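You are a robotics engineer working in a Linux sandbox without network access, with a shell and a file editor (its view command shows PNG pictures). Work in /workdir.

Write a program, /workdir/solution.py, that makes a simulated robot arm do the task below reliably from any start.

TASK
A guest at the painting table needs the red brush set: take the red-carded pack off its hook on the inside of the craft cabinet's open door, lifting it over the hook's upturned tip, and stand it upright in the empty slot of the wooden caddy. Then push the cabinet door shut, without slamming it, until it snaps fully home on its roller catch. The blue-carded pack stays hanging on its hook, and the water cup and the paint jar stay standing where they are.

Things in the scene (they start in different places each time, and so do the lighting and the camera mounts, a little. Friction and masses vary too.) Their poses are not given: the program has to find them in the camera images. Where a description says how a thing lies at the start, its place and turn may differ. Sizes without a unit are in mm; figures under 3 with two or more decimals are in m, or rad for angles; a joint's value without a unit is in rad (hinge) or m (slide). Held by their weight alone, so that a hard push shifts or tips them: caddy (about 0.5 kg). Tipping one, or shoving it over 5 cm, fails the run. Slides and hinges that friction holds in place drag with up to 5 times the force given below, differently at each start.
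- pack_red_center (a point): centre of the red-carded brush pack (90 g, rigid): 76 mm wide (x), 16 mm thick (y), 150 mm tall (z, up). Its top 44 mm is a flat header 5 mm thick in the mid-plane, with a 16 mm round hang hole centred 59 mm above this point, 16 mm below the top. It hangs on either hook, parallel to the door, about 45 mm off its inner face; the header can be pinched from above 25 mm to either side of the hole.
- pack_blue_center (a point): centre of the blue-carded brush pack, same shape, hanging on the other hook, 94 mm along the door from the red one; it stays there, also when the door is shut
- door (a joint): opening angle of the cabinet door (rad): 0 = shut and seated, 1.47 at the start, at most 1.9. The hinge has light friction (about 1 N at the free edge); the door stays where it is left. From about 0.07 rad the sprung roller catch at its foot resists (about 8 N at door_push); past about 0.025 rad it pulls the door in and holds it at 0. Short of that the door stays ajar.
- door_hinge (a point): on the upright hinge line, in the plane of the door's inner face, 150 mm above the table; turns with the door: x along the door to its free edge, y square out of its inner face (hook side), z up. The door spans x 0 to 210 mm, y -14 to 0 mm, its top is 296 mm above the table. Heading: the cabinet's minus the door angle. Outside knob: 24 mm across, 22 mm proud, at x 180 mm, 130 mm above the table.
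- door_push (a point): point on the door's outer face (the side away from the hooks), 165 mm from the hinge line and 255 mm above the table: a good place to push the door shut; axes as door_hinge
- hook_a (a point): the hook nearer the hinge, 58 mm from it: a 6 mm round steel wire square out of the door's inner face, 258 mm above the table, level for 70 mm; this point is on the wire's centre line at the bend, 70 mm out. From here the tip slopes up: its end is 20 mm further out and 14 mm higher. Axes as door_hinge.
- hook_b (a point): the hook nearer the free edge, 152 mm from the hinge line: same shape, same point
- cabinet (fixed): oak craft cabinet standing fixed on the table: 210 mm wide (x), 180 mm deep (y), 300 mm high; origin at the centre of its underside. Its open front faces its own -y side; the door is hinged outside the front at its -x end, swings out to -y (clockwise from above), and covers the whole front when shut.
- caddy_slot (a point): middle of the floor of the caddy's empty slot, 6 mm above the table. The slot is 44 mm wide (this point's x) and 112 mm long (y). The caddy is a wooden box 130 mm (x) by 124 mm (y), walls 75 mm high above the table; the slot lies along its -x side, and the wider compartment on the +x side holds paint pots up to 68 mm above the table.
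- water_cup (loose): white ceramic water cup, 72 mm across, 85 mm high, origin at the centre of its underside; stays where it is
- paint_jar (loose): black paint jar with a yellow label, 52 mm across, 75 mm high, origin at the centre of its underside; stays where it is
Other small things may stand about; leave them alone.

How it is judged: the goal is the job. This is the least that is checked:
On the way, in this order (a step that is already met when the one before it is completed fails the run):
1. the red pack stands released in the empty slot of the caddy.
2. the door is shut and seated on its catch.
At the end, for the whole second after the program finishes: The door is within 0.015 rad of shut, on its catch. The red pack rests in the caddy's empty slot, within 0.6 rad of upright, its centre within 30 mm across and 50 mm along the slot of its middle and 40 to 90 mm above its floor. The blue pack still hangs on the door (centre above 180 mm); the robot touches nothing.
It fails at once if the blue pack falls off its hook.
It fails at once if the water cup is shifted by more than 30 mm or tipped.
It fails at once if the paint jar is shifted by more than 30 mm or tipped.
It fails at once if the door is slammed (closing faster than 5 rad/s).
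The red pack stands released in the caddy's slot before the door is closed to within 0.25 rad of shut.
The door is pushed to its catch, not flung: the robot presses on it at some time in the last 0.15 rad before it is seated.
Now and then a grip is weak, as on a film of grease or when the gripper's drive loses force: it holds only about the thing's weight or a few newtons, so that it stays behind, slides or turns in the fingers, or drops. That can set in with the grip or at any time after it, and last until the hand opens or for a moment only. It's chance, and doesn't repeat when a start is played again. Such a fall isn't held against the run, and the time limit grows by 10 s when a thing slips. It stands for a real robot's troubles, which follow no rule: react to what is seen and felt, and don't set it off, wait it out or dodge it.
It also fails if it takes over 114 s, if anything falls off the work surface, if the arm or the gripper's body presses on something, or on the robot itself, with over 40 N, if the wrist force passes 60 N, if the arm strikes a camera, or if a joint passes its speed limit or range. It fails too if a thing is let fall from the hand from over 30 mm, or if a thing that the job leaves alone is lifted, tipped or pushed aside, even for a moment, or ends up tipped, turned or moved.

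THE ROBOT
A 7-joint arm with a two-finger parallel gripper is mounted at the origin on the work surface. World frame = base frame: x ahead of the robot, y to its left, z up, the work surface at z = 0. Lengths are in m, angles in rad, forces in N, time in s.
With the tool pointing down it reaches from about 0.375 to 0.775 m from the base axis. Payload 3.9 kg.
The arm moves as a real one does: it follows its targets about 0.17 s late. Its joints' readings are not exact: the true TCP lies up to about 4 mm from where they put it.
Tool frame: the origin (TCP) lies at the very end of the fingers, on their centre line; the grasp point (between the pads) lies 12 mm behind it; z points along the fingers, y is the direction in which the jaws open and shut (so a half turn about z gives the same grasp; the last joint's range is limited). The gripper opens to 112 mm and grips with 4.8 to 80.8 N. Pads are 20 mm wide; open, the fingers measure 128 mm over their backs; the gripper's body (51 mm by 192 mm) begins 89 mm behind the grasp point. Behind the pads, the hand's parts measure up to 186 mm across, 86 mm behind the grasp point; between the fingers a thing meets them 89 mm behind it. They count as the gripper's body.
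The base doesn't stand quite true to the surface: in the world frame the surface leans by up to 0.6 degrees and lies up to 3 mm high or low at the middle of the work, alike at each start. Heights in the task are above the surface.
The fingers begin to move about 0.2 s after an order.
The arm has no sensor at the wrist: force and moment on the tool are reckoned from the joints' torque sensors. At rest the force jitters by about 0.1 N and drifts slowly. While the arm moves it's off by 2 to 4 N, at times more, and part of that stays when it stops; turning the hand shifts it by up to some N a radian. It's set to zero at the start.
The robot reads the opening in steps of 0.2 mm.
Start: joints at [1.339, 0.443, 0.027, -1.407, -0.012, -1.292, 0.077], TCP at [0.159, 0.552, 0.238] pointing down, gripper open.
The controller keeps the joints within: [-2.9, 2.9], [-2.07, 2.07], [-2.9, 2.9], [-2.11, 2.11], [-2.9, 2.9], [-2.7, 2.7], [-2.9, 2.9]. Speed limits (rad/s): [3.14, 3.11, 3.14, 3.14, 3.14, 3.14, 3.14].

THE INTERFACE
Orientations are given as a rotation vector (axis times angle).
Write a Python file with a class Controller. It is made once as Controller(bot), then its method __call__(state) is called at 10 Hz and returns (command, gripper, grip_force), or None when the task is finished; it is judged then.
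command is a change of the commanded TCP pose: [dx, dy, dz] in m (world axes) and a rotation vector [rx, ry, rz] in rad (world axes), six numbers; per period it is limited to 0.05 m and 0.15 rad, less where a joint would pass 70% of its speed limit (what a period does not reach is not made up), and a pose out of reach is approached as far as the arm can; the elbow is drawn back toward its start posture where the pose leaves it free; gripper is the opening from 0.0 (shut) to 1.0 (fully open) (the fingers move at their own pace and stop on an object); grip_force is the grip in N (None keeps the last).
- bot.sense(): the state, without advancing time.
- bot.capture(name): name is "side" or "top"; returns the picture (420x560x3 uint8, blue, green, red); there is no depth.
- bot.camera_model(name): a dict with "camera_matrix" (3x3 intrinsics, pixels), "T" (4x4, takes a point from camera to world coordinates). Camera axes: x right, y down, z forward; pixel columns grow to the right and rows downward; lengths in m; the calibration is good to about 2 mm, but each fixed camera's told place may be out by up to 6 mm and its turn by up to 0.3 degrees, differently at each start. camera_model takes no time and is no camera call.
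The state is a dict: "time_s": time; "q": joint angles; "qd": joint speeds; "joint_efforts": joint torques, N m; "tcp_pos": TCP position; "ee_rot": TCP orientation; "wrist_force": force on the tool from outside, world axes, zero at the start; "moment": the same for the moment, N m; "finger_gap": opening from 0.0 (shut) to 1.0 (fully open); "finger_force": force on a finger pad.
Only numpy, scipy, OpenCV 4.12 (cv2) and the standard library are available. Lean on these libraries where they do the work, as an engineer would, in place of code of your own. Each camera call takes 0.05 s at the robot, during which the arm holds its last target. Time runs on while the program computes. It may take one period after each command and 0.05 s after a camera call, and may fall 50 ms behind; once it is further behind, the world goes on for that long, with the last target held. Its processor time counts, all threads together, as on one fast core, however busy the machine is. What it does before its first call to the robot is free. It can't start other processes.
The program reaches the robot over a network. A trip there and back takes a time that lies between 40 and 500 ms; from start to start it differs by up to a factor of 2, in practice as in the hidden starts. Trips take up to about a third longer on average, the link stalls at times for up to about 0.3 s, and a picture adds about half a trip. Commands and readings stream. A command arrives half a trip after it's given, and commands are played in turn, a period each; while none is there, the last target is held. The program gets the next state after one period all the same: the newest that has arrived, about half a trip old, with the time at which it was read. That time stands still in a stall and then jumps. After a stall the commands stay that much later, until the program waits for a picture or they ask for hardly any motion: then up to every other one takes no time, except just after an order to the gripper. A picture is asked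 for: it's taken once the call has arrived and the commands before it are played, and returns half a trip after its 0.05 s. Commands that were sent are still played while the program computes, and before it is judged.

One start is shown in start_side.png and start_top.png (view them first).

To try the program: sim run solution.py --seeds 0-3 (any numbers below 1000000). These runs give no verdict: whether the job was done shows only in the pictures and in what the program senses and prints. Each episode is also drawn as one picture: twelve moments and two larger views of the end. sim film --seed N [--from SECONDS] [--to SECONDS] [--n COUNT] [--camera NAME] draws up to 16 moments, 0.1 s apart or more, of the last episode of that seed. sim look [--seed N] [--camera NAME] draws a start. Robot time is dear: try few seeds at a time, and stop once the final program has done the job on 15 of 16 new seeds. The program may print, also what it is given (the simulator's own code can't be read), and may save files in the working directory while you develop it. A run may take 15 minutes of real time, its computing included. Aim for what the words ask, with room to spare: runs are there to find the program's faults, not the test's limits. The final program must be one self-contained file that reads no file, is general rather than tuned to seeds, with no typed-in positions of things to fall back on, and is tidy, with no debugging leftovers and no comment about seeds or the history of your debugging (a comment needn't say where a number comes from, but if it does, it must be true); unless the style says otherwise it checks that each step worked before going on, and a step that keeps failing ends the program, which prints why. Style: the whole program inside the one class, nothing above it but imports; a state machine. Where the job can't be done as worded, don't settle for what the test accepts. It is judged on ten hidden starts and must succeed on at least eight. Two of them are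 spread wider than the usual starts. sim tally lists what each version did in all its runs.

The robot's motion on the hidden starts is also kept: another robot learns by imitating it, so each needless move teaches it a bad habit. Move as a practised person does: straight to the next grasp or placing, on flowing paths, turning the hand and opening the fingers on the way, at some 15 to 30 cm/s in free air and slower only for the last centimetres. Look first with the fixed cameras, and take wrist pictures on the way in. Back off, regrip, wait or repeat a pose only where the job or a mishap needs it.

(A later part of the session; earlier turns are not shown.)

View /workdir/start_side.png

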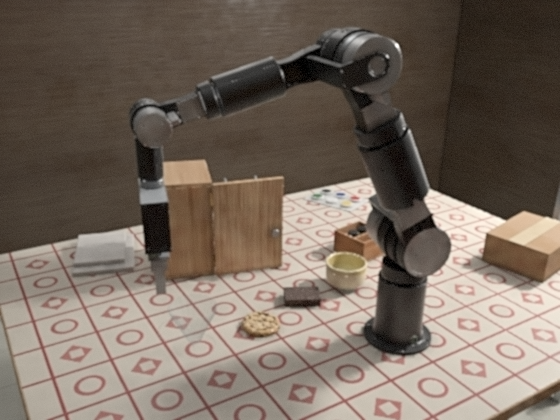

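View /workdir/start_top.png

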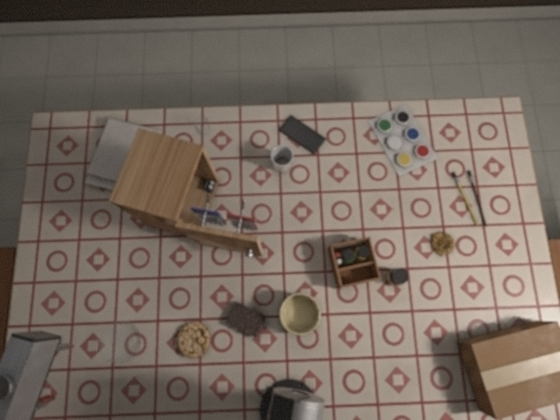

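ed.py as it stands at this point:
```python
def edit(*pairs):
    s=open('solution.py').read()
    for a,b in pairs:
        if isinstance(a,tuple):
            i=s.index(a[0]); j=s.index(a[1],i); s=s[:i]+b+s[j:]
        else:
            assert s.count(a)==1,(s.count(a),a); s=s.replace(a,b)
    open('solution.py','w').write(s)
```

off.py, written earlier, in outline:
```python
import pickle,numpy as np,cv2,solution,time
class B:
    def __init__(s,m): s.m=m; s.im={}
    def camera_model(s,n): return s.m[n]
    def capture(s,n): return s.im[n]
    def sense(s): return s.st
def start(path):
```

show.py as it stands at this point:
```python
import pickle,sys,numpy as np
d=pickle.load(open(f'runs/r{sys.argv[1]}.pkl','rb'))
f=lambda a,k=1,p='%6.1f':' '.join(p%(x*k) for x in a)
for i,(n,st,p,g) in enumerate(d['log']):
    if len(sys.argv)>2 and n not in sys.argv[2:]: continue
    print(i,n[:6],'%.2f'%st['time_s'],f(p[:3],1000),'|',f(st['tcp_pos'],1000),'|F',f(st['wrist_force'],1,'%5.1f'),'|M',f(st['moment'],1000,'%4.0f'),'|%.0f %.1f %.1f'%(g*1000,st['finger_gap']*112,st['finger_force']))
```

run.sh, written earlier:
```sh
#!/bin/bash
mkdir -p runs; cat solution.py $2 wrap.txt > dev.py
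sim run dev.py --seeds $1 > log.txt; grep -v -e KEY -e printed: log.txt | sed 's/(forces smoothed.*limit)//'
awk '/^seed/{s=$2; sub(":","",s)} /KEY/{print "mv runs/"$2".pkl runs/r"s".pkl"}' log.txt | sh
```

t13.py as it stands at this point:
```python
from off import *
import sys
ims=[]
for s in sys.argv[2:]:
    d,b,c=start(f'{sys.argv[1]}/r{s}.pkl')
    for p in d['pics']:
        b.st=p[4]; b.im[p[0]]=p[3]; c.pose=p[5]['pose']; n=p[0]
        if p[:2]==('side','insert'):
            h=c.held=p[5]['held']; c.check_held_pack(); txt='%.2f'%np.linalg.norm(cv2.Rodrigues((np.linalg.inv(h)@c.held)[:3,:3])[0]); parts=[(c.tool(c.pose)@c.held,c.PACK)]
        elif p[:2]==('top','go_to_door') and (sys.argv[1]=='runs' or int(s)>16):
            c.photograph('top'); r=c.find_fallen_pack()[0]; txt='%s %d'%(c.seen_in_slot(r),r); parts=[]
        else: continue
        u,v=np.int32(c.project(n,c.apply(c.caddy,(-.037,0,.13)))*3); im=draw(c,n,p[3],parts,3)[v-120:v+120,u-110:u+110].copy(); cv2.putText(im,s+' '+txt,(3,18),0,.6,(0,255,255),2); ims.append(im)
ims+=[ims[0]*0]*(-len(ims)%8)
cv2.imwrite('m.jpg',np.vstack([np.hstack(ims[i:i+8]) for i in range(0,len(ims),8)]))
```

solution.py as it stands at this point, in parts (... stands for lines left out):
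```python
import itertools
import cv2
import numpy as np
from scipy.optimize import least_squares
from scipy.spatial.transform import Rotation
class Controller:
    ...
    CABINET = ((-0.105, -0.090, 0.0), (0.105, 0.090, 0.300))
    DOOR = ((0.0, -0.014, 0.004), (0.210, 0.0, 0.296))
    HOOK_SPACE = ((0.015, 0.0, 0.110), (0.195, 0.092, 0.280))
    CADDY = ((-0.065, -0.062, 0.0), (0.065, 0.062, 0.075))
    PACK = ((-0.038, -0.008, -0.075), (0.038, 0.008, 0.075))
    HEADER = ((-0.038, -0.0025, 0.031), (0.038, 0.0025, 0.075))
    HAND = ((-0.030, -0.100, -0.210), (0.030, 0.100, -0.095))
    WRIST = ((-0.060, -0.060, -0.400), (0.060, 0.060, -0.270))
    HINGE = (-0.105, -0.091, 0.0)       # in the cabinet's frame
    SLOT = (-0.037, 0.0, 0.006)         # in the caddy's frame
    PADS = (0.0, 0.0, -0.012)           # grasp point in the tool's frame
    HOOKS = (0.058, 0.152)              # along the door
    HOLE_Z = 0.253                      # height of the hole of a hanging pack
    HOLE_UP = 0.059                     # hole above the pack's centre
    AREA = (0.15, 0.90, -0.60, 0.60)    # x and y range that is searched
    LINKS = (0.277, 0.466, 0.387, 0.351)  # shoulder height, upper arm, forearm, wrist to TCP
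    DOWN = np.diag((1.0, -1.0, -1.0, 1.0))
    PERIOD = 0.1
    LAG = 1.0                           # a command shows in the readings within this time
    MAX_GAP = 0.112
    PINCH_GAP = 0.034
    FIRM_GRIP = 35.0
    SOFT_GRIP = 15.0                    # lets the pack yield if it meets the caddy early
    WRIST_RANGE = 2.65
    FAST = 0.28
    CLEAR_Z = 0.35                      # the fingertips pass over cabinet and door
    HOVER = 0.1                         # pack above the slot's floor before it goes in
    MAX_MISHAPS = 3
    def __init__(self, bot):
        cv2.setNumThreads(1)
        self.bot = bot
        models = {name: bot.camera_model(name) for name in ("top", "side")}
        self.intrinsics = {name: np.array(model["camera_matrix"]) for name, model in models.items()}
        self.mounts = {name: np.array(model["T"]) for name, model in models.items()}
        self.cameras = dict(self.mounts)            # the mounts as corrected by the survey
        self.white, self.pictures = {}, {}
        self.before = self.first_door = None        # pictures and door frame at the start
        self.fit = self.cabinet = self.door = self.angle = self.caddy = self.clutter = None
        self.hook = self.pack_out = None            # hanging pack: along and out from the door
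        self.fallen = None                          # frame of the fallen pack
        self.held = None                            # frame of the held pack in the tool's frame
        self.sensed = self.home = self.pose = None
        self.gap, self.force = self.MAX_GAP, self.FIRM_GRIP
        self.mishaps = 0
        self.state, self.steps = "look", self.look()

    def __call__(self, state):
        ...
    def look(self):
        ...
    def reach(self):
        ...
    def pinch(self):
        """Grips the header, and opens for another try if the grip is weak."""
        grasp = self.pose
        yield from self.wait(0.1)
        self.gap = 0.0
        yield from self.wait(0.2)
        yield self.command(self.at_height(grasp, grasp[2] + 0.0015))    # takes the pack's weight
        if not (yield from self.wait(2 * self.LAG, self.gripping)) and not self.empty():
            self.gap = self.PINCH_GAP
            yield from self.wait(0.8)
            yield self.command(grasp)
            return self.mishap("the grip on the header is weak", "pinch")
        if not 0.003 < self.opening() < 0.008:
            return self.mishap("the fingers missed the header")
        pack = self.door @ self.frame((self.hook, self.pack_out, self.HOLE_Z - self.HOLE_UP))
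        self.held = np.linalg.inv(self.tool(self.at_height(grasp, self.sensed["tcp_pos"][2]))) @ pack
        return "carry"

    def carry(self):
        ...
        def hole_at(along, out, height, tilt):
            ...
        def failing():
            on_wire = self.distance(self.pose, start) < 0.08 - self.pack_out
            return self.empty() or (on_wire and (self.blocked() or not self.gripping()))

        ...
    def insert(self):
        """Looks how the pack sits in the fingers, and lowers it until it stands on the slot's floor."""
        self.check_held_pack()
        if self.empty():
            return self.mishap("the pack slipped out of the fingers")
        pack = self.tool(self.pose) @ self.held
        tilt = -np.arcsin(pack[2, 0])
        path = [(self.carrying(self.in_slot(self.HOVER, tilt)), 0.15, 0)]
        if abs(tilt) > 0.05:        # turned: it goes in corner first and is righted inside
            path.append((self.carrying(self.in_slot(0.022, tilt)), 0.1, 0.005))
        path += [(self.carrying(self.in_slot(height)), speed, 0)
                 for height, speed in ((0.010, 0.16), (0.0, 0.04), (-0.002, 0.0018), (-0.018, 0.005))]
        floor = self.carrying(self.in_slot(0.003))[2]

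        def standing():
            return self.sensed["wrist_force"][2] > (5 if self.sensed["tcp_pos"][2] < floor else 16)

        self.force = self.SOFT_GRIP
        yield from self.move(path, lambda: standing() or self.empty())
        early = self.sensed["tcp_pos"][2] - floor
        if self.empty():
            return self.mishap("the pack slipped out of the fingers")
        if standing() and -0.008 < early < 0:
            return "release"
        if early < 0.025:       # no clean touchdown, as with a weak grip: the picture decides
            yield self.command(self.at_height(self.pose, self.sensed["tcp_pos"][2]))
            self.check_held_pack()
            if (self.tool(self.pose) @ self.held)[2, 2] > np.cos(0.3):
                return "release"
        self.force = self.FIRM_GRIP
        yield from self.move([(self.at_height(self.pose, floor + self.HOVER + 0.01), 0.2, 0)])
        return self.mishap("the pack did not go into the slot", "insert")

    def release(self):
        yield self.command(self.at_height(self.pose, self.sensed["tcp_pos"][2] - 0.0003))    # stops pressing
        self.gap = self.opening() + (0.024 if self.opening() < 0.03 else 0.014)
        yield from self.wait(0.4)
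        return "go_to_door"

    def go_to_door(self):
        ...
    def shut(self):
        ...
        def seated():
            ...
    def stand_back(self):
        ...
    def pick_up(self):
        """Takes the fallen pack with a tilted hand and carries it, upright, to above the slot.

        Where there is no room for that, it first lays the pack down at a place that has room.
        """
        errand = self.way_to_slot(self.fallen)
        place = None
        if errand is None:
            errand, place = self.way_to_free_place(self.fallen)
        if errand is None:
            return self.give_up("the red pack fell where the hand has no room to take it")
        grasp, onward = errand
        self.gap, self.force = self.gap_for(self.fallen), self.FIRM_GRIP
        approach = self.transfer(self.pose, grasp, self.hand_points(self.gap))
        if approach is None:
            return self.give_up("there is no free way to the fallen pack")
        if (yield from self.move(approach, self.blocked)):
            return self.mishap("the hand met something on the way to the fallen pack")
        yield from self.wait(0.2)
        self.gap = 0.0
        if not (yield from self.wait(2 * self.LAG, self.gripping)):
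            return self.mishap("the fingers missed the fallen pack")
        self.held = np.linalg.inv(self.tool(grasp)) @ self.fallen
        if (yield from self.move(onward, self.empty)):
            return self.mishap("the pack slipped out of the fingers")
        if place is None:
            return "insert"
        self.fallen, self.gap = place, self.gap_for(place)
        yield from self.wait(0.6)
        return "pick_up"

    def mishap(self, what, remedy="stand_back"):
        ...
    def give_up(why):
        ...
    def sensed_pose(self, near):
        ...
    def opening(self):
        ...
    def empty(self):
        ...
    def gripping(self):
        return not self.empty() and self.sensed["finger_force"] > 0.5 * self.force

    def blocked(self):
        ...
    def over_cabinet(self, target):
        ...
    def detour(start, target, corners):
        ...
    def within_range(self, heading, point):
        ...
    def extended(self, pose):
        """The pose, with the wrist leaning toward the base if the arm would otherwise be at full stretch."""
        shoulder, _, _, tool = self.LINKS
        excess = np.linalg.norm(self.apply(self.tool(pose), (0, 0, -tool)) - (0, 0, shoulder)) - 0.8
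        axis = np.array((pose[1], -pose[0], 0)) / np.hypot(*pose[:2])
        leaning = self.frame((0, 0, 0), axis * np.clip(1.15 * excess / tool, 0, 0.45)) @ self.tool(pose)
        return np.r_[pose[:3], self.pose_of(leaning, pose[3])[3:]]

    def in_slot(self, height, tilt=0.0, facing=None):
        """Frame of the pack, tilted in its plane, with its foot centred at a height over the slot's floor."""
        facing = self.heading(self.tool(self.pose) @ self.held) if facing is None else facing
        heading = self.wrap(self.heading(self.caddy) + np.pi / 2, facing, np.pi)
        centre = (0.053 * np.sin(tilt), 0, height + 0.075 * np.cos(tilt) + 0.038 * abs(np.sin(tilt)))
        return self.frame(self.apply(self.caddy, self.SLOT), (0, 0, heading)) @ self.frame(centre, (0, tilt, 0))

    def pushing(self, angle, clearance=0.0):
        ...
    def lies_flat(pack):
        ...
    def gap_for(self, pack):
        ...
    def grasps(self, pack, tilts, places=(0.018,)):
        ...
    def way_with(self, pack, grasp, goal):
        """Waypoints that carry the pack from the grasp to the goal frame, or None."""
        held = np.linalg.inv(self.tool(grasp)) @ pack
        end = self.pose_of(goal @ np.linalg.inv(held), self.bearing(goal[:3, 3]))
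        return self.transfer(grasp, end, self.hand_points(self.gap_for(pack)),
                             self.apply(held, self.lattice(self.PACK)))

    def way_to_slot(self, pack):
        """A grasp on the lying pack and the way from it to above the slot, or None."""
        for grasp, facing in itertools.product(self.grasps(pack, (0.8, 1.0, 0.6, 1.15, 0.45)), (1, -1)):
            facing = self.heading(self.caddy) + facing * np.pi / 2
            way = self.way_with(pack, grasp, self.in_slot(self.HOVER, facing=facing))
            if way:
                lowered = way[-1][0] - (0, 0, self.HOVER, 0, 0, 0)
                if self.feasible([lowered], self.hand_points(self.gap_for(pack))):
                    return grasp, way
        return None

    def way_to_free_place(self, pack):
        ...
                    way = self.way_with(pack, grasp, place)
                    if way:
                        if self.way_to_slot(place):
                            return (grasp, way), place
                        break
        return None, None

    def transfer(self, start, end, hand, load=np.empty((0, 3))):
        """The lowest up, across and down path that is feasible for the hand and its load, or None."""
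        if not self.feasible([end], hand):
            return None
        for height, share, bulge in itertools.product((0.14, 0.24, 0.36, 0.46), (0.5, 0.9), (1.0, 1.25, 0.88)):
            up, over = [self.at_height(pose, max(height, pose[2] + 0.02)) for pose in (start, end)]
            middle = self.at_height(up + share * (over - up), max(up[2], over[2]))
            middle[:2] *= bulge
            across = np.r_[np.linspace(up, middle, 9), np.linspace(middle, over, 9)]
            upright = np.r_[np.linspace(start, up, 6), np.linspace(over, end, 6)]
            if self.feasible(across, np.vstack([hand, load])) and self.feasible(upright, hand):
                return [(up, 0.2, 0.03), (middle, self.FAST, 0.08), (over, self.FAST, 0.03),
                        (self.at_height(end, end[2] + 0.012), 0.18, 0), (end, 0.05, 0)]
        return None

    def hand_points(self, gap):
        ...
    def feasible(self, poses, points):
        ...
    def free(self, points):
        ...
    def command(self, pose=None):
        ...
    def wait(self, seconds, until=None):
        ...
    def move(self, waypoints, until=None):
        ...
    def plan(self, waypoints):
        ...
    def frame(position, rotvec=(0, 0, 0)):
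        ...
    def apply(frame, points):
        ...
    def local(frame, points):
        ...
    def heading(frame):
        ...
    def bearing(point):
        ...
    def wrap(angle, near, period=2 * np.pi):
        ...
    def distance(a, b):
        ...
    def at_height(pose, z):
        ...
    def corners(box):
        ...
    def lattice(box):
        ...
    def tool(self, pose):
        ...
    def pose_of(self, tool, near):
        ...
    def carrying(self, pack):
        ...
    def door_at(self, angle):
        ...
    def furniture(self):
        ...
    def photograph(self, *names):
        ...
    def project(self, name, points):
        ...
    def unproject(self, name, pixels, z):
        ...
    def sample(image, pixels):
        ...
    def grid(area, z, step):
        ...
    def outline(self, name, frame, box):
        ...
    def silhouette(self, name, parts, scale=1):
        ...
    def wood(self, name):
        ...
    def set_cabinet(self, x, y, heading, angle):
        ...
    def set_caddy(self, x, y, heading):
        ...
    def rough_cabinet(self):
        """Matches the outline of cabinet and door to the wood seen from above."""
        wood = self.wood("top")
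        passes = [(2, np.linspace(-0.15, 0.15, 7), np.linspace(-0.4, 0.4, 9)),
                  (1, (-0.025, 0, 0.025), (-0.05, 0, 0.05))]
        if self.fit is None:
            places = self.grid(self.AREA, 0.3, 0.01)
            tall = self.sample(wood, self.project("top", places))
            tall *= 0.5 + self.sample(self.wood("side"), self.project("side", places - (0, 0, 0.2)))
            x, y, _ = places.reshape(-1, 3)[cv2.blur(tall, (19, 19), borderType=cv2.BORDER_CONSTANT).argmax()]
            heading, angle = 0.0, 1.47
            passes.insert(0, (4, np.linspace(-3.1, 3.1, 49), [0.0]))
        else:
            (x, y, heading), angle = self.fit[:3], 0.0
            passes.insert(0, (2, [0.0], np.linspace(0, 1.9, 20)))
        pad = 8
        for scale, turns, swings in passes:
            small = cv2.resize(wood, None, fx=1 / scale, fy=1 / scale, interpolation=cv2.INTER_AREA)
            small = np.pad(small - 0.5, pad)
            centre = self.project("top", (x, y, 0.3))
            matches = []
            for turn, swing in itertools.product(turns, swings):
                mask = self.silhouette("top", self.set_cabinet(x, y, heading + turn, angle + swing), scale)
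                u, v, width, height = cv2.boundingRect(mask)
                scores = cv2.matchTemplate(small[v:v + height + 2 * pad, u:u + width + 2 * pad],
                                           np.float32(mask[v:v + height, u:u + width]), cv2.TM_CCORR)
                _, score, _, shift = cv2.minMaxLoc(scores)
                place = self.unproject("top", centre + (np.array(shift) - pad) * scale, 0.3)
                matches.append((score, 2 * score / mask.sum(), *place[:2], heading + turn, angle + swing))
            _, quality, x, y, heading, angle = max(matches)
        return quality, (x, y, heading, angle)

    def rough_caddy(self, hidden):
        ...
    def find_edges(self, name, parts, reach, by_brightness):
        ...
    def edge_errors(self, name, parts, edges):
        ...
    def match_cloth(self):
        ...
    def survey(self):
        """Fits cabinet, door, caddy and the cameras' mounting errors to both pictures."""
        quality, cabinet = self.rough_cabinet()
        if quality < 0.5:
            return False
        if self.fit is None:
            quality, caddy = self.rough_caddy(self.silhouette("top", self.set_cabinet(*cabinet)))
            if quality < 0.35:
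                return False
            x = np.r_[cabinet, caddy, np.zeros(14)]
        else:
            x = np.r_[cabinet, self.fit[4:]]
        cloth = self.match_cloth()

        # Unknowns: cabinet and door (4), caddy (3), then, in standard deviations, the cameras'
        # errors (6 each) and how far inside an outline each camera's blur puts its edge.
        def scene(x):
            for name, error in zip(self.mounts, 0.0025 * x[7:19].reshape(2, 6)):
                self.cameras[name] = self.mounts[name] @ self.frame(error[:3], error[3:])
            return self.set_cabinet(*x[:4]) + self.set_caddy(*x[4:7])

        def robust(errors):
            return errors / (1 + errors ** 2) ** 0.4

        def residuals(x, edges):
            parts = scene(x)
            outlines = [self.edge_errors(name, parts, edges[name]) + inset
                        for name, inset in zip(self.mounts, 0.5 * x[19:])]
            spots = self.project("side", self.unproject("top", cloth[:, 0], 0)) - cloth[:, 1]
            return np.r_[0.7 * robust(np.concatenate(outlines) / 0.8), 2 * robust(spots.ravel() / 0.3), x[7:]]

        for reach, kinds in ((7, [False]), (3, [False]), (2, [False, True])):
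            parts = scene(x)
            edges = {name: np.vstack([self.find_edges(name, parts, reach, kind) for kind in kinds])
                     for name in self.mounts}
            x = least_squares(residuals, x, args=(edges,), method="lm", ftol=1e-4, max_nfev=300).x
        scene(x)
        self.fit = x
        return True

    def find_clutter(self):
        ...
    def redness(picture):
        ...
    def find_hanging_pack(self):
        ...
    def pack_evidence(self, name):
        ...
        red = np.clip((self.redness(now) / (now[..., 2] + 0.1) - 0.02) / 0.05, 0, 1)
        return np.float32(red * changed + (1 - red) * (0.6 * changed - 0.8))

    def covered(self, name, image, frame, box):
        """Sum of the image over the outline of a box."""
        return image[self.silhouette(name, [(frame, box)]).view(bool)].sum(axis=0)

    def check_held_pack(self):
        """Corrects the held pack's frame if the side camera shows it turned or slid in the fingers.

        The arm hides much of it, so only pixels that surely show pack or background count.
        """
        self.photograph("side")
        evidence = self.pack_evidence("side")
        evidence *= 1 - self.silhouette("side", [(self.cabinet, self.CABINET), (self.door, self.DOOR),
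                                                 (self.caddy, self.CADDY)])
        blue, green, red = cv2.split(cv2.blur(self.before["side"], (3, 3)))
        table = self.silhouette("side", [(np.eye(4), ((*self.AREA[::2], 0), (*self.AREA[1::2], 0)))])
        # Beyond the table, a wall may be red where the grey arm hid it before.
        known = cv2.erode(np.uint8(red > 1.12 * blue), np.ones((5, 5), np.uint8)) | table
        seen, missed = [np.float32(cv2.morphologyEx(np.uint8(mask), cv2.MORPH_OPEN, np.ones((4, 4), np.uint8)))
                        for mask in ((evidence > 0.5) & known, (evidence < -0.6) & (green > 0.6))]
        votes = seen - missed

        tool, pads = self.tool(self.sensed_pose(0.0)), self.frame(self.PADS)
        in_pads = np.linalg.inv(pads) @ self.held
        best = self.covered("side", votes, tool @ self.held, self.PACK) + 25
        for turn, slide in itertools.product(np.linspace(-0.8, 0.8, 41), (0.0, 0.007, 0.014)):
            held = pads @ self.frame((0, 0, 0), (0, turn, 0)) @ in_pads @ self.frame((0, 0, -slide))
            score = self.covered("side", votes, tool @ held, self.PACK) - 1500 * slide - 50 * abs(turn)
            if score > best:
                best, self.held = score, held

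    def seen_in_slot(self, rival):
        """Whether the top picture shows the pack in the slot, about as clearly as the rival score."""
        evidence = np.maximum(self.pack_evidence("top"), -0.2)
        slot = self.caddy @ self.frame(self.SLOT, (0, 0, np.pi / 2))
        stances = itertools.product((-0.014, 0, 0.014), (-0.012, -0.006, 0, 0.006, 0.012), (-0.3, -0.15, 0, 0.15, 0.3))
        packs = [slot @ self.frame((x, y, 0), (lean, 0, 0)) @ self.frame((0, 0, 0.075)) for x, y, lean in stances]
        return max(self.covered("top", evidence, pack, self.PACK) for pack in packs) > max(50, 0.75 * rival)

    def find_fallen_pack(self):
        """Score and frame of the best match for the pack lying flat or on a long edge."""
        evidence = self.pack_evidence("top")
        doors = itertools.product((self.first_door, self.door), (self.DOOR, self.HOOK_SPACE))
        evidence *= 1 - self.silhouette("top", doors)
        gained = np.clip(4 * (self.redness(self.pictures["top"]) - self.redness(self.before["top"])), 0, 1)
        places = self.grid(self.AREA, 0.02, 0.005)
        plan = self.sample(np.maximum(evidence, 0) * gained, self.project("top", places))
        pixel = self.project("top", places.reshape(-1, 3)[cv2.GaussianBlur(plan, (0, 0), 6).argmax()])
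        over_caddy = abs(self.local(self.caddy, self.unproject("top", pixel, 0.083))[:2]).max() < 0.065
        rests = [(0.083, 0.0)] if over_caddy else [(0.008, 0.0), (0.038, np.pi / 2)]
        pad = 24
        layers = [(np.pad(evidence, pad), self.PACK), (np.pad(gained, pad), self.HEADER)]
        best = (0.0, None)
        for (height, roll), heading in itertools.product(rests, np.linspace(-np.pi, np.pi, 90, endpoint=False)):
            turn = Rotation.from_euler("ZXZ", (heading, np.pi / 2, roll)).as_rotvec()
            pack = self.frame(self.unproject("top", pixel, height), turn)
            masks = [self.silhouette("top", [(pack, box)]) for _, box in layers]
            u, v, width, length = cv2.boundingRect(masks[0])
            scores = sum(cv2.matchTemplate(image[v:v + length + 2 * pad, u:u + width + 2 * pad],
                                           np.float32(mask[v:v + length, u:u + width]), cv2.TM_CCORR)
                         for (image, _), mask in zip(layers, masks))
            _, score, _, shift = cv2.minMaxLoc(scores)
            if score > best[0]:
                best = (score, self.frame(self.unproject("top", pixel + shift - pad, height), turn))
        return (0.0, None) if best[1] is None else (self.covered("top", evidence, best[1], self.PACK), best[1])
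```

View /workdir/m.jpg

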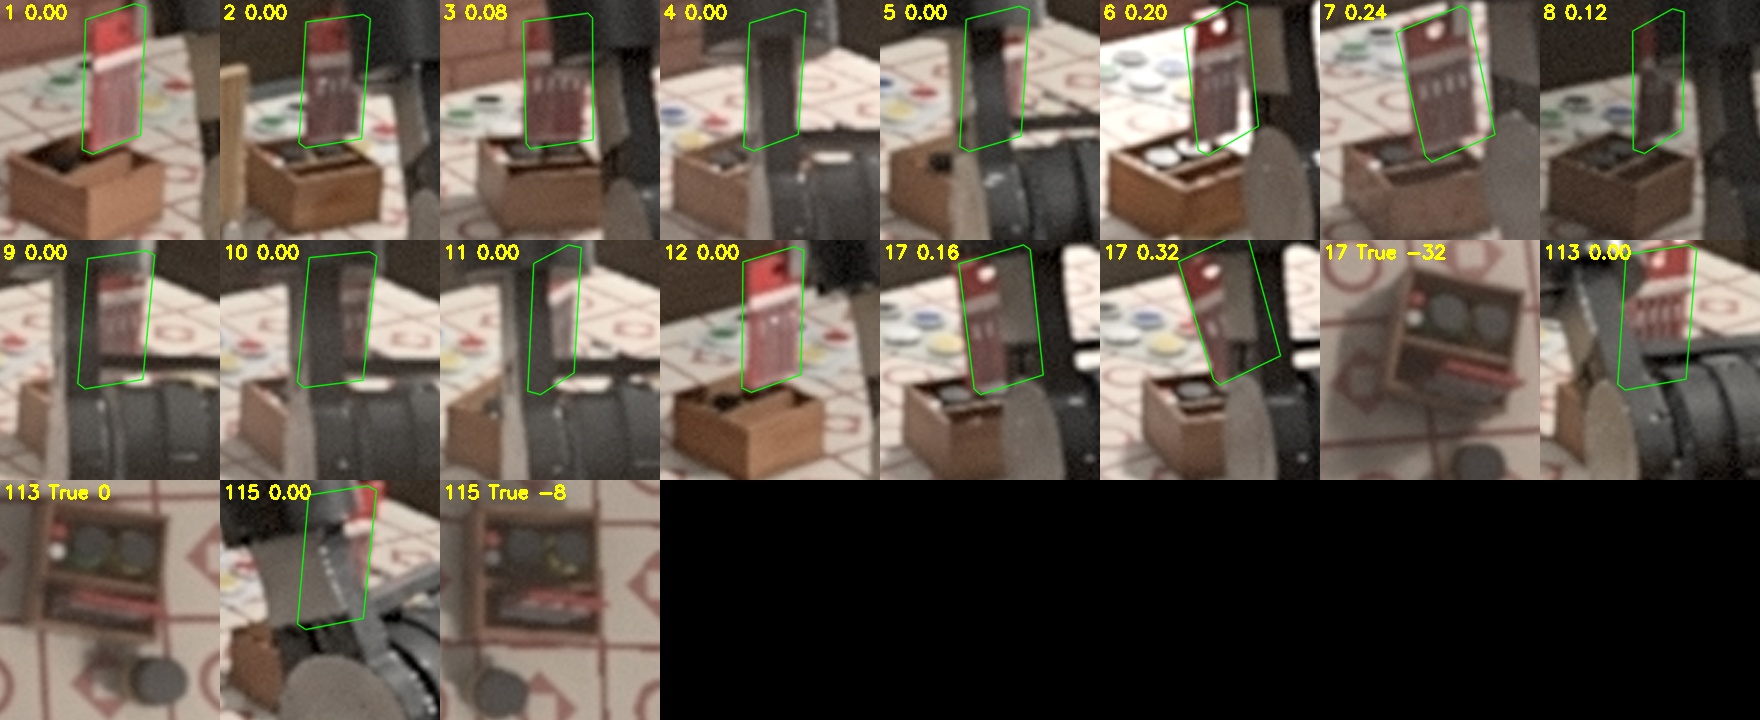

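```bash
cd /workdir; python3 - <<'E'
from ed import edit
edit((("        votes = seen - missed\n","    def seen_in_slot"),'''        votes = np.dstack([np.roll(seen - missed, shift, axis=1) for shift in (-1, 0, 1)])     # camera error

        tool, pads = self.tool(self.sensed_pose(0.0)), self.frame(self.PADS)
        in_pads = np.linalg.inv(pads) @ self.held
        best = self.covered("side", votes, tool @ self.held, self.CARD).max() + 15
        for turn, slide in itertools.product(np.linspace(-0.8, 0.8, 41), (0.0, 0.007, 0.014)):
            held = pads @ self.frame((0, 0, 0), (0, turn, 0)) @ in_pads @ self.frame((0, 0, -slide))
            score = self.covered("side", votes, tool @ held, self.CARD).max() - 1500 * slide - 30 * abs(turn)
            if score > best:
                best, self.held = score, held

'''),("    HEADER = ","    CARD = ((-0.037, -0.003, -0.073), (0.037, 0.003, 0.075))    # what shows red of the pack\n    HEADER = "))
E
cat > t14.py <<'E'
from off import *
import sys
for s in sys.argv[2:]:
    d,b,c=start(f'{sys.argv[1]}/r{s}.pkl')
    for p in d['pics']:
        if p[:2]!=('side','insert'): continue
        b.st=p[4]; b.im[p[0]]=p[3]; c.pose=p[5]['pose']; o=[]
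        for th in (0,.2,.4):   # believe the pack is turned the other way: the check should undo it
            pads=c.frame(c.PADS); h=p[5]['held']; sg=np.sign(h[0,3])
            c.held=pads@c.frame((0,0,0),(0,sg*th,0))@np.linalg.inv(pads)@h; S=[]; cov=solution.Controller.covered
            c.covered=lambda *a:(S.append(cov(c,*a).max()),cov(c,*a))[1]
            c.check_held_pack(); o.append('%5.2f (gain %3d)'%(np.arcsin((np.linalg.inv(h)@c.held)[0,2]),max(S)-S[0]))
        print(s,*o)
E
python3 t14.py keep $(seq 1 12) 17 113 115
```

```text
1  0.00 (gain   2) -0.04 (gain 140) -0.04 (gain 310)
2  0.00 (gain  13) -0.04 (gain 104) -0.04 (gain 177)
3  0.00 (gain   7) -0.04 (gain 146) -0.04 (gain 266)
4  0.00 (gain   0)  0.04 (gain  24)  0.04 (gain  59)
5  0.00 (gain   5) -0.04 (gain  35) -0.04 (gain  88)
6 -0.08 (gain  25) -0.08 (gain 180) -0.08 (gain 378)
7 -0.16 (gain 126) -0.16 (gain 380) -0.16 (gain 626)
8 -0.08 (gain  25) -0.08 (gain 119) -0.08 (gain 221)
9  0.00 (gain  16)  0.20 (gain  16)  0.40 (gain  18)
10  0.00 (gain   0)  0.20 (gain   5)  0.16 (gain  58)
11  0.00 (gain   0)  0.20 (gain   0)  0.40 (gain   0)
12  0.00 (gain   7) -0.04 (gain 130) -0.04 (gain 282)
17 -0.12 (gain  24) -0.12 (gain 148) -0.12 (gain 309)
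17 -0.28 (gain 100) -0.28 (gain 228) -0.28 (gain 397)
113  0.00 (gain   0)  0.00 (gain   6)  0.00 (gain  17)
115 -0.00 (gain   1) -0.20 (gain   0) -0.40 (gain   1)
```

```bash
cd /workdir; python3 - <<'E'
from ed import edit
edit((('        best = self.covered("side", votes, tool @ self.held',"    def seen_in_slot"),'''        matches = [(self.covered("side", votes, tool @ self.held, self.CARD).max() + 15, self.held)]
        for turn, slide in itertools.product(np.linspace(-0.8, 0.8, 41), (0.0, 0.007, 0.014)):
            held = pads @ self.frame((0, 0, 0), (0, turn, 0)) @ in_pads @ self.frame((0, 0, -slide))
            score = self.covered("side", votes, tool @ held, self.CARD).max() - 1500 * slide - 30 * abs(turn)
            matches.append((score, held if slide or abs(turn) > 0.1 else self.held))    # less fits the slot anyway
        self.held = max(matches, key=lambda match: match[0])[1]

'''))
E
sed -i 's/_g=0.0048/_g=0.00489/' h_turn.txt; bash run.sh 17-20 h_turn.txt | grep -v drawn; python3 t13.py runs 17 18 19 20
```

View /workdir/m.jpg

```text
seed 17: ran (19.81 s, 0.62 s of it while the program computed)
  peaks : {'wrist_N': 12.2, 'joint_speed': 0.25}
    [34.9, 34.9, 32.5, 3.7, 3.8, 3.8, 3.8, 3.8, 3.8, 3.8, 3.8, 3.8, 3.8, 3.8]
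    look@0.0 reach@1.2 pinch@4.7 carry@5.5 insert@9.4 release@11.9 go_to_door@12.4 shut@14.4 end@18.2
seed 18: ran (20.11 s, 0.61 s of it while the program computed)
  peaks : {'wrist_N': 13.99, 'joint_speed': 0.26}
    [34.9, 34.9, 34.9, 3.7, 3.7, 3.8, 3.8, 3.8, 3.8, 3.8, 3.8, 3.8, 3.8, 3.8]
    look@0.0 reach@1.2 pinch@4.7 carry@5.8 insert@9.5 release@12.2 go_to_door@12.7 shut@14.5 end@18.5
seed 19: ran (20.12 s, 0.61 s of it while the program computed)
  peaks : {'wrist_N': 14.04, 'joint_speed': 0.27}
    [35.0, 35.0, 35.0, 3.7, 3.7, 3.7, 3.7, 3.8, 3.8, 3.8, 3.8, 3.8, 3.8]
    look@0.0 reach@1.2 pinch@4.2 carry@5.2 insert@8.8 release@11.3 go_to_door@11.8 shut@14.6 end@18.6
seed 20: ran (18.82 s, 0.6 s of it while the program computed)
  peaks : {'wrist_N': 10.77, 'joint_speed': 0.31}
    [35.0, 35.0, 4.4, 3.7, 3.8, 3.8, 3.8, 3.8, 3.8, 3.8, 3.8]
    look@0.0 reach@1.2 pinch@4.9 carry@5.9 insert@8.8 release@11.3 go_to_door@11.8 shut@13.4 end@17.2
4 run
```

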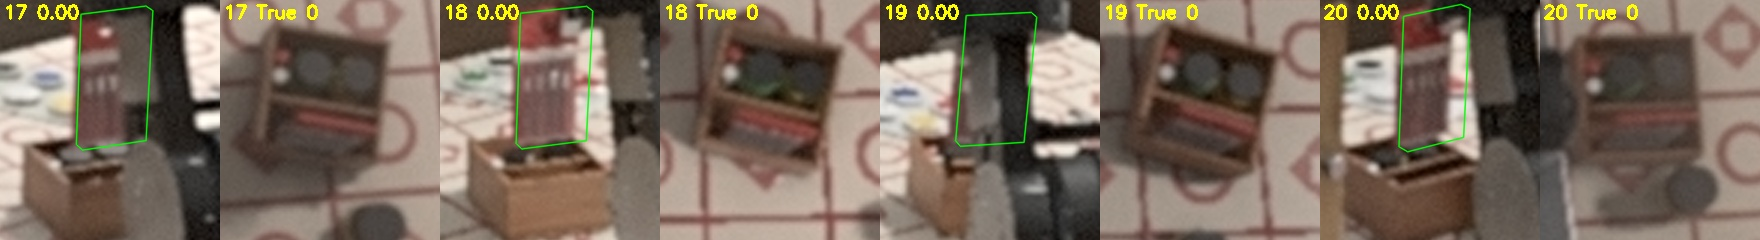

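```bash
cd /workdir; cp keep/r17.pkl runs/r917.pkl; python3 show.py 917 pinch carry | cut -c1-16,38- | sed -n 5,38p
```

```text
39 pinch 5.07  5 574.2  139.6  242.3 |F  -0.9   0.8   1.7 |M -197 -600  125 |0 34.1 0.0
40 pinch 5.16  5 574.3  139.5  239.9 |F  -1.1   0.6   1.5 |M -165 -567   88 |0 34.1 0.0
41 pinch 5.28  5 574.4  139.5  238.9 |F  -1.6   0.0   1.5 |M  -37 -614  -40 |0 33.5 0.0
42 pinch 5.38  5 574.4  139.4  238.5 |F  -1.6   0.1   1.4 |M  -63 -570  -14 |0 24.5 0.0
43 pinch 5.47  5 574.7  139.5  238.3 |F  -1.3  -0.2   1.7 |M    8 -694  -79 |0 12.4 0.1
44 carry 5.56  5 574.8  139.5  238.2 |F  -2.2  -1.4   0.8 |M   82 -910 -181 |0 4.8 34.9
45 carry 5.66  5 575.1  139.6  238.1 |F  -2.8  -0.8   5.1 |M  132 -419 -124 |0 4.8 34.9
46 carry 5.77  5 575.3  139.6  238.1 |F  -3.4  -0.6   7.0 |M   97 -334  -51 |0 4.8 34.9
47 carry 5.87  5 575.4  139.6  238.2 |F  -1.0   0.2   4.1 |M   12 -843  -30 |0 4.8 34.9
48 carry 5.92  5 575.2  139.6  238.3 |F  -1.1   0.2   2.3 |M  -29 -670  -16 |0 4.8 34.9
49 carry 5.92  5 575.2  139.6  238.3 |F  -1.1   0.2   2.3 |M  -29 -670  -16 |0 4.8 34.9
50 carry 6.17  6 579.1  139.4  241.1 |F  -1.7   0.9  -0.2 |M -181 -419   98 |0 4.8 34.9
51 carry 6.25  6 581.9  139.8  241.9 |F  -1.8  -0.3  -0.3 |M  -15 -448  -89 |0 4.8 34.9
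52 carry 6.36  6 585.2  140.6  242.7 |F  -1.6  -0.3  -0.6 |M   42 -255 -101 |0 4.8 34.9
53 carry 6.47  6 590.1  141.1  242.4 |F  -1.4  -0.2  -0.2 |M  -12 -248  -77 |0 4.8 34.9
54 carry 6.57  6 594.2  141.8  242.6 |F  -1.8   0.1  -0.4 |M  -81 -228  -36 |0 4.8 34.9
55 carry 6.66  6 598.6  142.5  242.8 |F  -1.5  -0.6  -1.1 |M   92  -20 -127 |0 4.8 34.9
56 carry 6.78  6 604.0  143.5  243.1 |F  -2.5  -0.3  -0.8 |M   26 -292 -118 |0 5.0 17.1
57 carry 6.88  6 608.1  144.1  244.3 |F  -1.4  -0.7  -0.7 |M   25  125 -108 |0 5.0 16.9
58 carry 6.97  6 611.8  144.7  246.0 |F  -1.4  -0.3  -1.7 |M  158  431  -60 |0 5.0 16.9
59 carry 7.08  6 615.1  145.3  249.1 |F  -0.9  -0.6  -1.7 |M   26  382  -65 |0 5.0 16.9
60 carry 7.14  6 619.9  146.7  253.8 |F  -0.7  -0.4  -1.2 |M   93  160  -96 |0 5.0 16.9
61 carry 7.27  6 625.2  148.0  257.9 |F  -1.7  -0.1  -2.2 |M  -63  151  -42 |0 5.0 16.9
62 carry 7.36  6 628.6  149.0  259.1 |F  -1.8   0.2  -1.7 |M  -80   74  -32 |0 5.0 16.9
63 carry 7.47  6 633.0  149.9  261.0 |F  -1.1  -1.0  -1.0 |M  166   96 -157 |0 5.0 16.9
64 carry 7.54  6 636.2  150.0  262.9 |F  -2.2   0.3  -1.1 |M  -97    4  -35 |0 5.0 16.9
65 carry 7.66  6 644.1  148.8  267.0 |F  -1.8   0.1  -0.4 |M  -19  193  -20 |0 5.0 16.9
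66 carry 7.78  6 656.9  142.5  269.7 |F  -2.0   2.2   0.4 |M -257 -308  116 |0 5.0 16.9
67 carry 7.87  6 665.5  129.9  268.6 |F  -0.3   2.3   0.8 |M -261 -205  162 |0 5.0 20.7
68 carry 7.97  6 671.7  107.1  265.8 |F  -1.2   1.9  -0.7 |M -265  -62  173 |0 5.0 6.9
69 carry 8.07  6 676.4   83.8  263.3 |F  -0.5   1.2   0.2 |M -287  -72  168 |0 5.0 6.9
70 carry 8.17  6 681.1   58.1  260.1 |F   0.1   1.5   0.1 |M -389  -21  261 |0 5.0 6.9
71 carry 8.28  5 684.5   30.2  255.4 |F   0.3   1.6   0.1 |M -303 -227  234 |0 5.0 7.0
72 carry 8.36  5 682.9    7.7  251.3 |F   1.1   0.4   0.5 |M -258 -362  140 |0 5.0 7.0
```

```bash
cd /workdir; python3 - <<'E'
from ed import edit
edit(('''slot's floor."""
        self.check_held_pack()''','''slot's floor."""
        yield from self.wait(0.2)       # the arm comes to rest
        self.check_held_pack()'''))
E
sed -i 's/_g=0.00489/_g=0.004958/' h_turn.txt; bash run.sh 18-21 h_turn.txt | grep -v drawn; python3 t13.py runs 18 19 20 21
```

View /workdir/m.jpg

```text
seed 18: ran (20.99 s, 0.59 s of it while the program computed)
  peaks : {'wrist_N': 13.79, 'joint_speed': 0.28}
    [34.9, 34.9, 34.9, 1.3, 1.3, 1.3, 1.3, 1.3, 1.3, 1.3, 1.3, 1.3, 1.3, 1.3, 1.4, 1.8, 1.2]
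    look@0.0 reach@1.2 pinch@4.7 carry@5.8 insert@9.5 release@13.2 go_to_door@13.7 shut@15.5 end@19.4
seed 19: ran (20.98 s, 0.59 s of it while the program computed)
  peaks : {'wrist_N': 13.84, 'joint_speed': 0.25}
    [35.0, 35.0, 35.0, 1.3, 1.3, 1.3, 1.3, 1.3, 1.3, 1.3, 1.3, 1.3, 1.2, 1.4, 3.1, 1.6]
    look@0.0 reach@1.2 pinch@4.2 carry@5.2 insert@8.8 release@12.2 go_to_door@12.7 shut@15.5 end@19.4
seed 20: ran (19.64 s, 0.61 s of it while the program computed)
  peaks : {'wrist_N': 9.24, 'joint_speed': 0.31}
    [35.0, 35.0, 1.4, 1.0, 1.3, 1.3, 1.3, 1.3, 1.3, 1.3, 1.3, 1.3, 1.4, 1.5]
    look@0.0 reach@1.2 pinch@4.9 carry@5.8 insert@8.7 release@12.2 go_to_door@12.7 shut@14.4 end@18.1
seed 21: ran (42.73 s, 1.53 s of it while the program computed)
  peaks : {'wrist_N': 34.64, 'joint_speed': 0.57}
    Trying again: the pack did not go into the slot.
    [35.0, 35.0, 1.3, 1.3, 1.3, 1.3, 1.3, 1.3, 1.3, 1.1, 1.1, 16.1, 1.3, 1.3, 1.3, 1.3, 1.3, 1.3, 5.6]
    Trying again: the pack is not to be seen in the slot.
    Trying again: the pack is not to be seen in the slot.
    Giving up: the red pack fell where the hand has no room to take it.
    look@0.0 reach@1.1 pinch@4.5 carry@5.3 insert@8.7 release@13.6 go_to_door@14.1 stand_back@16.4 look@20.1 pick_up@21.1 insert@30.6 release@32.3 go_to_door@33.3 stand_back@36.5 look@40.2 end@41.2
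4 run
```

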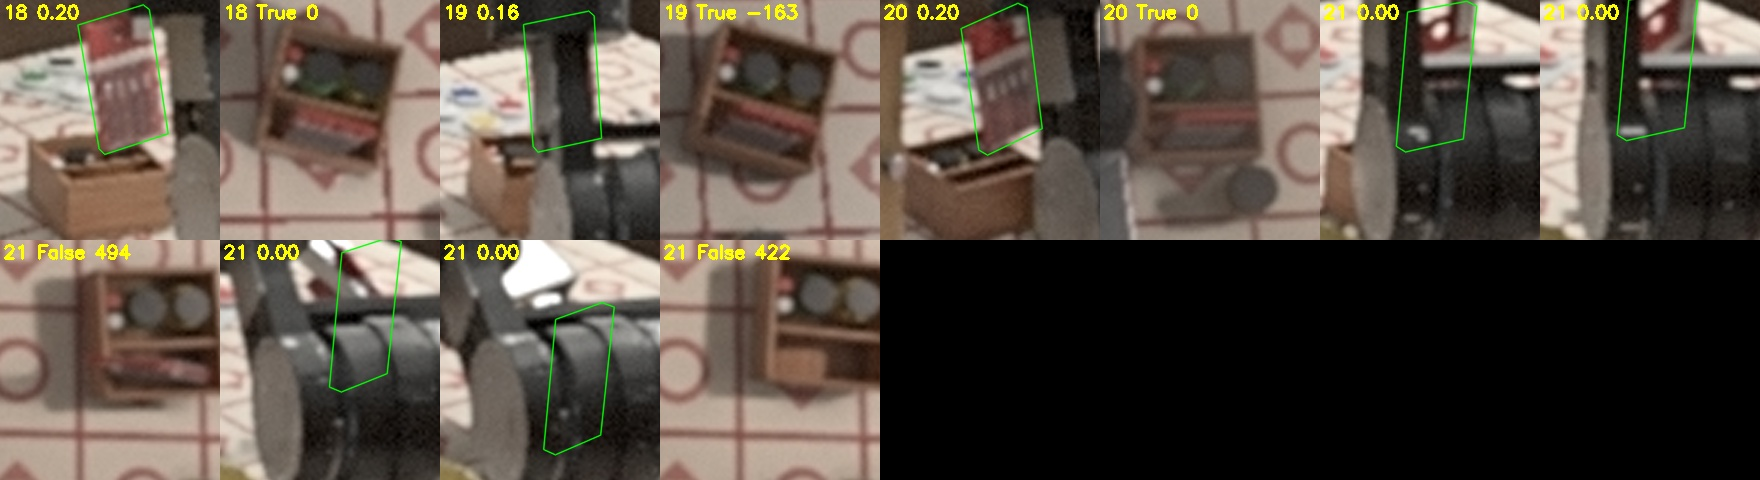

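```bash
cd /workdir; python3 - <<'E'
from ed import edit
edit((("    def check_held_pack","        blue, green, red = cv2.split(cv2.blur(self.before"),'''    def check_held_pack(self):
        """Corrects the held pack's frame if the side camera shows it turned or slid in the fingers.

        The arm may hide much of it, so only pixels that surely show pack or background count.
        Returns whether enough was seen to tell.
        """
        self.photograph("side")
        tool = self.tool(self.sensed_pose(0.0))
        hiding = [(self.cabinet, self.CABINET), (self.door, self.DOOR)]
        if self.local(self.door, tool[:3, 3])[1] < 0:
            hiding = []
        evidence = self.pack_evidence("side") * (1 - self.silhouette("side", hiding + [(self.caddy, self.CADDY)]))
'''),
(("        tool, pads = self.tool(self.sensed_pose","    def seen_in_slot"),'''        pads = self.frame(self.PADS)
        slips = np.array([(0.0, 0.0), *itertools.product(np.linspace(-1.2, 1.2, 61), (0.0, 0.01))])
        frames = [pads @ self.frame((0, 0, 0), (0, turn, 0)) @ np.linalg.inv(pads) @ self.held
                  @ self.frame((0, 0, -slide)) for turn, slide in slips]
        scores = np.array([self.covered("side", votes, tool @ held, self.CARD).max() for held in frames])
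        best = np.argmax(scores - 15 * slips.any(axis=1) - abs(slips) @ (30, 1500))
        turn, slide = slips[best]
        if slide or abs(turn) > 0.1:        # less than that fits the slot anyway
            self.held = frames[best]
        return scores[best] > scores[abs(slips[:, 0] - turn) > 0.22].max() + 12

'''),
("""        self.check_held_pack()
        if self.empty():
            return self.mishap("the pack slipped out of the fingers")
        pack = self.tool(self.pose) @ self.held
        tilt = -np.arcsin(pack[2, 0])
""","""        seen = self.check_held_pack()
        if self.empty():
            return self.mishap("the pack slipped out of the fingers")
        if self.in_doubt and not seen:
            return "show"
        tilt = self.hanging_tilt()
"""),
("""            self.check_held_pack()
            if (self.tool(self.pose) @ self.held)[2, 2] > np.cos(0.3):
                return "release"
        self.force = self.FIRM_GRIP
""","""            seen = self.check_held_pack()
            if (seen or self.shown) and (self.tool(self.pose) @ self.held)[2, 2] > np.cos(0.3):
                return "release"
        self.force, self.in_doubt = self.FIRM_GRIP, True
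"""),
("    def release(self):",'''    def show(self):
        """Takes a pack that may have slipped into the side camera's view, before the door, and back."""
        self.in_doubt, self.shown = False, True
        view = np.r_[self.apply(self.door, (0.11, -0.09, 0.26)), self.pose[3], 0, 0]
        way = self.transfer(self.pose, view, self.opening(), self.held)
        if way and not (yield from self.move(way, self.empty)):
            yield from self.wait(0.2)
            self.check_held_pack()
            above = self.carrying(self.in_slot(self.HOVER, self.hanging_tilt()))
            way = self.transfer(self.pose, above, self.opening(), self.held)
            if way is None:
                return self.give_up("there is no free way back to the caddy")
            yield from self.move(way, self.empty)
        return "insert"

    def release(self):'''),
("    def in_slot(",'''    def hanging_tilt(self):
        """The held pack's tilt in its plane, up to that at which it dangles from the pinch."""
        return np.clip(-np.arcsin((self.tool(self.pose) @ self.held)[2, 0]), -0.43, 0.43)

    def in_slot('''),
("""            return self.empty() or (on_wire""","""            self.in_doubt = self.in_doubt or not self.gripping()
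            return self.empty() or (on_wire"""),
("> 0.5 * self.force","> 0.8 * self.force"),
("""[2]))) @ pack
""","""[2]))) @ pack
        self.in_doubt = self.shown = False
"""),
(""" @ self.fallen
""",""" @ self.fallen
        self.in_doubt, self.shown = self.fallen[2, 3] > self.CADDY[1][2], False
"""),
("        self.sensed = self.home","        self.in_doubt = self.shown = False          # it may have slipped; it was taken into view\n        self.sensed = self.home"),
("self.transfer(self.pose, grasp, self.hand_points(self.gap))","self.transfer(self.pose, grasp, self.gap)"),
(("        return self.transfer(grasp, end, self.hand","    def way_to_slot"),"        return self.transfer(grasp, end, self.gap_for(pack), held)\n\n"),
(("    def transfer(","        if not self.feasible([end]"),'''    def transfer(self, start, end, gap, held=None):
        """The lowest up, across and down path that is feasible for the hand and a held pack, or None."""
        hand = self.hand_points(gap)
        laden = hand if held is None else np.vstack([hand, self.apply(held, self.lattice(self.PACK))])
'''),("np.vstack([hand, load])","laden"),
(("        if self.fit is None:\n            quality, caddy","        cloth = self.match_cloth()"),'''        quality, caddy = self.rough_caddy(self.silhouette("top", self.set_cabinet(*cabinet)))
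        if self.fit is None:
            if quality < 0.35:
                return False
            x = np.r_[cabinet, caddy, np.zeros(14)]
        else:       # a pack lying on the caddy can spoil the match
            plausible = quality > 0.35 and abs(self.wrap(caddy[2] - self.fit[6], 0)) < 0.5
            x = np.r_[cabinet, caddy if plausible else self.fit[4:7], self.fit[7:]]
'''),
("        rests = [(0.083, 0.0)] if over_caddy else [(0.008, 0.0), (0.038, np.pi / 2)]","        rests = zip((0.083, 0.095) if over_caddy else (0.008, 0.038), (0.0, np.pi / 2))"),
)
E
bash run.sh 21-22 h_turn.txt | grep -v drawn; bash run.sh 10-11 h_turn.txt | grep -v drawn; sed -i "s/c.check_held_pack(); txt='%.2f'%/ok=c.check_held_pack(); txt=str(ok)[0]+' %.2f'%/; s/p\[:2\]==('side','insert')/p[:2] in(('side','insert'),('side','show'))/; s/c.apply(c.caddy,(-.037,0,.13)))/c.pose[:3]-(0,0,.07) if p[1]=='show' else c.apply(c.caddy,(-.037,0,.13)))/" t13.py; python3 t13.py runs 21 22 10 11
```

View /workdir/m.jpg

```text
seed 21: ran (25.78 s, 0.78 s of it while the program computed)
  peaks : {'wrist_N': 13.07, 'joint_speed': 0.34}
    [35.0, 35.0, 1.3, 1.3, 1.3, 1.3, 1.3]
    look@0.0 reach@1.1 pinch@4.5 carry@5.3 insert@8.7 show@8.8 insert@14.8 release@17.1 go_to_door@17.6 shut@19.9 end@24.3
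seed 22: ran (27.12 s, 0.72 s of it while the program computed)
  peaks : {'wrist_N': 31.16, 'joint_speed': 0.29}
    [34.9, 34.9, 34.9, 1.3, 1.3, 1.3, 1.3, 1.3]
    look@0.0 reach@1.2 pinch@4.7 carry@5.9 insert@9.7 show@9.9 insert@15.1 release@18.4 go_to_door@18.9 shut@20.9 end@25.5
2 run
seed 10: ran (31.0 s, 0.74 s of it while the program computed)
  peaks : {'wrist_N': 17.35, 'joint_speed': 0.29}
    [35.0, 35.0, 35.0, 1.3, 1.3, 1.3, 1.3, 1.3, 1.3]
    look@0.0 reach@1.5 pinch@4.5 carry@5.5 insert@9.6 show@9.8 insert@16.8 release@21.7 go_to_door@22.2 shut@24.7 end@29.2
seed 11: ran (27.24 s, 0.74 s of it while the program computed)
  peaks : {'wrist_N': 17.87, 'joint_speed': 0.35}
    [35.0, 35.0, 1.2, 1.3, 1.3, 1.3, 1.3, 1.4, 1.3]
    look@0.0 reach@1.1 pinch@4.1 carry@5.0 insert@9.2 show@9.4 insert@15.9 release@18.8 go_to_door@19.3 shut@22.0 end@25.7
2 run
```

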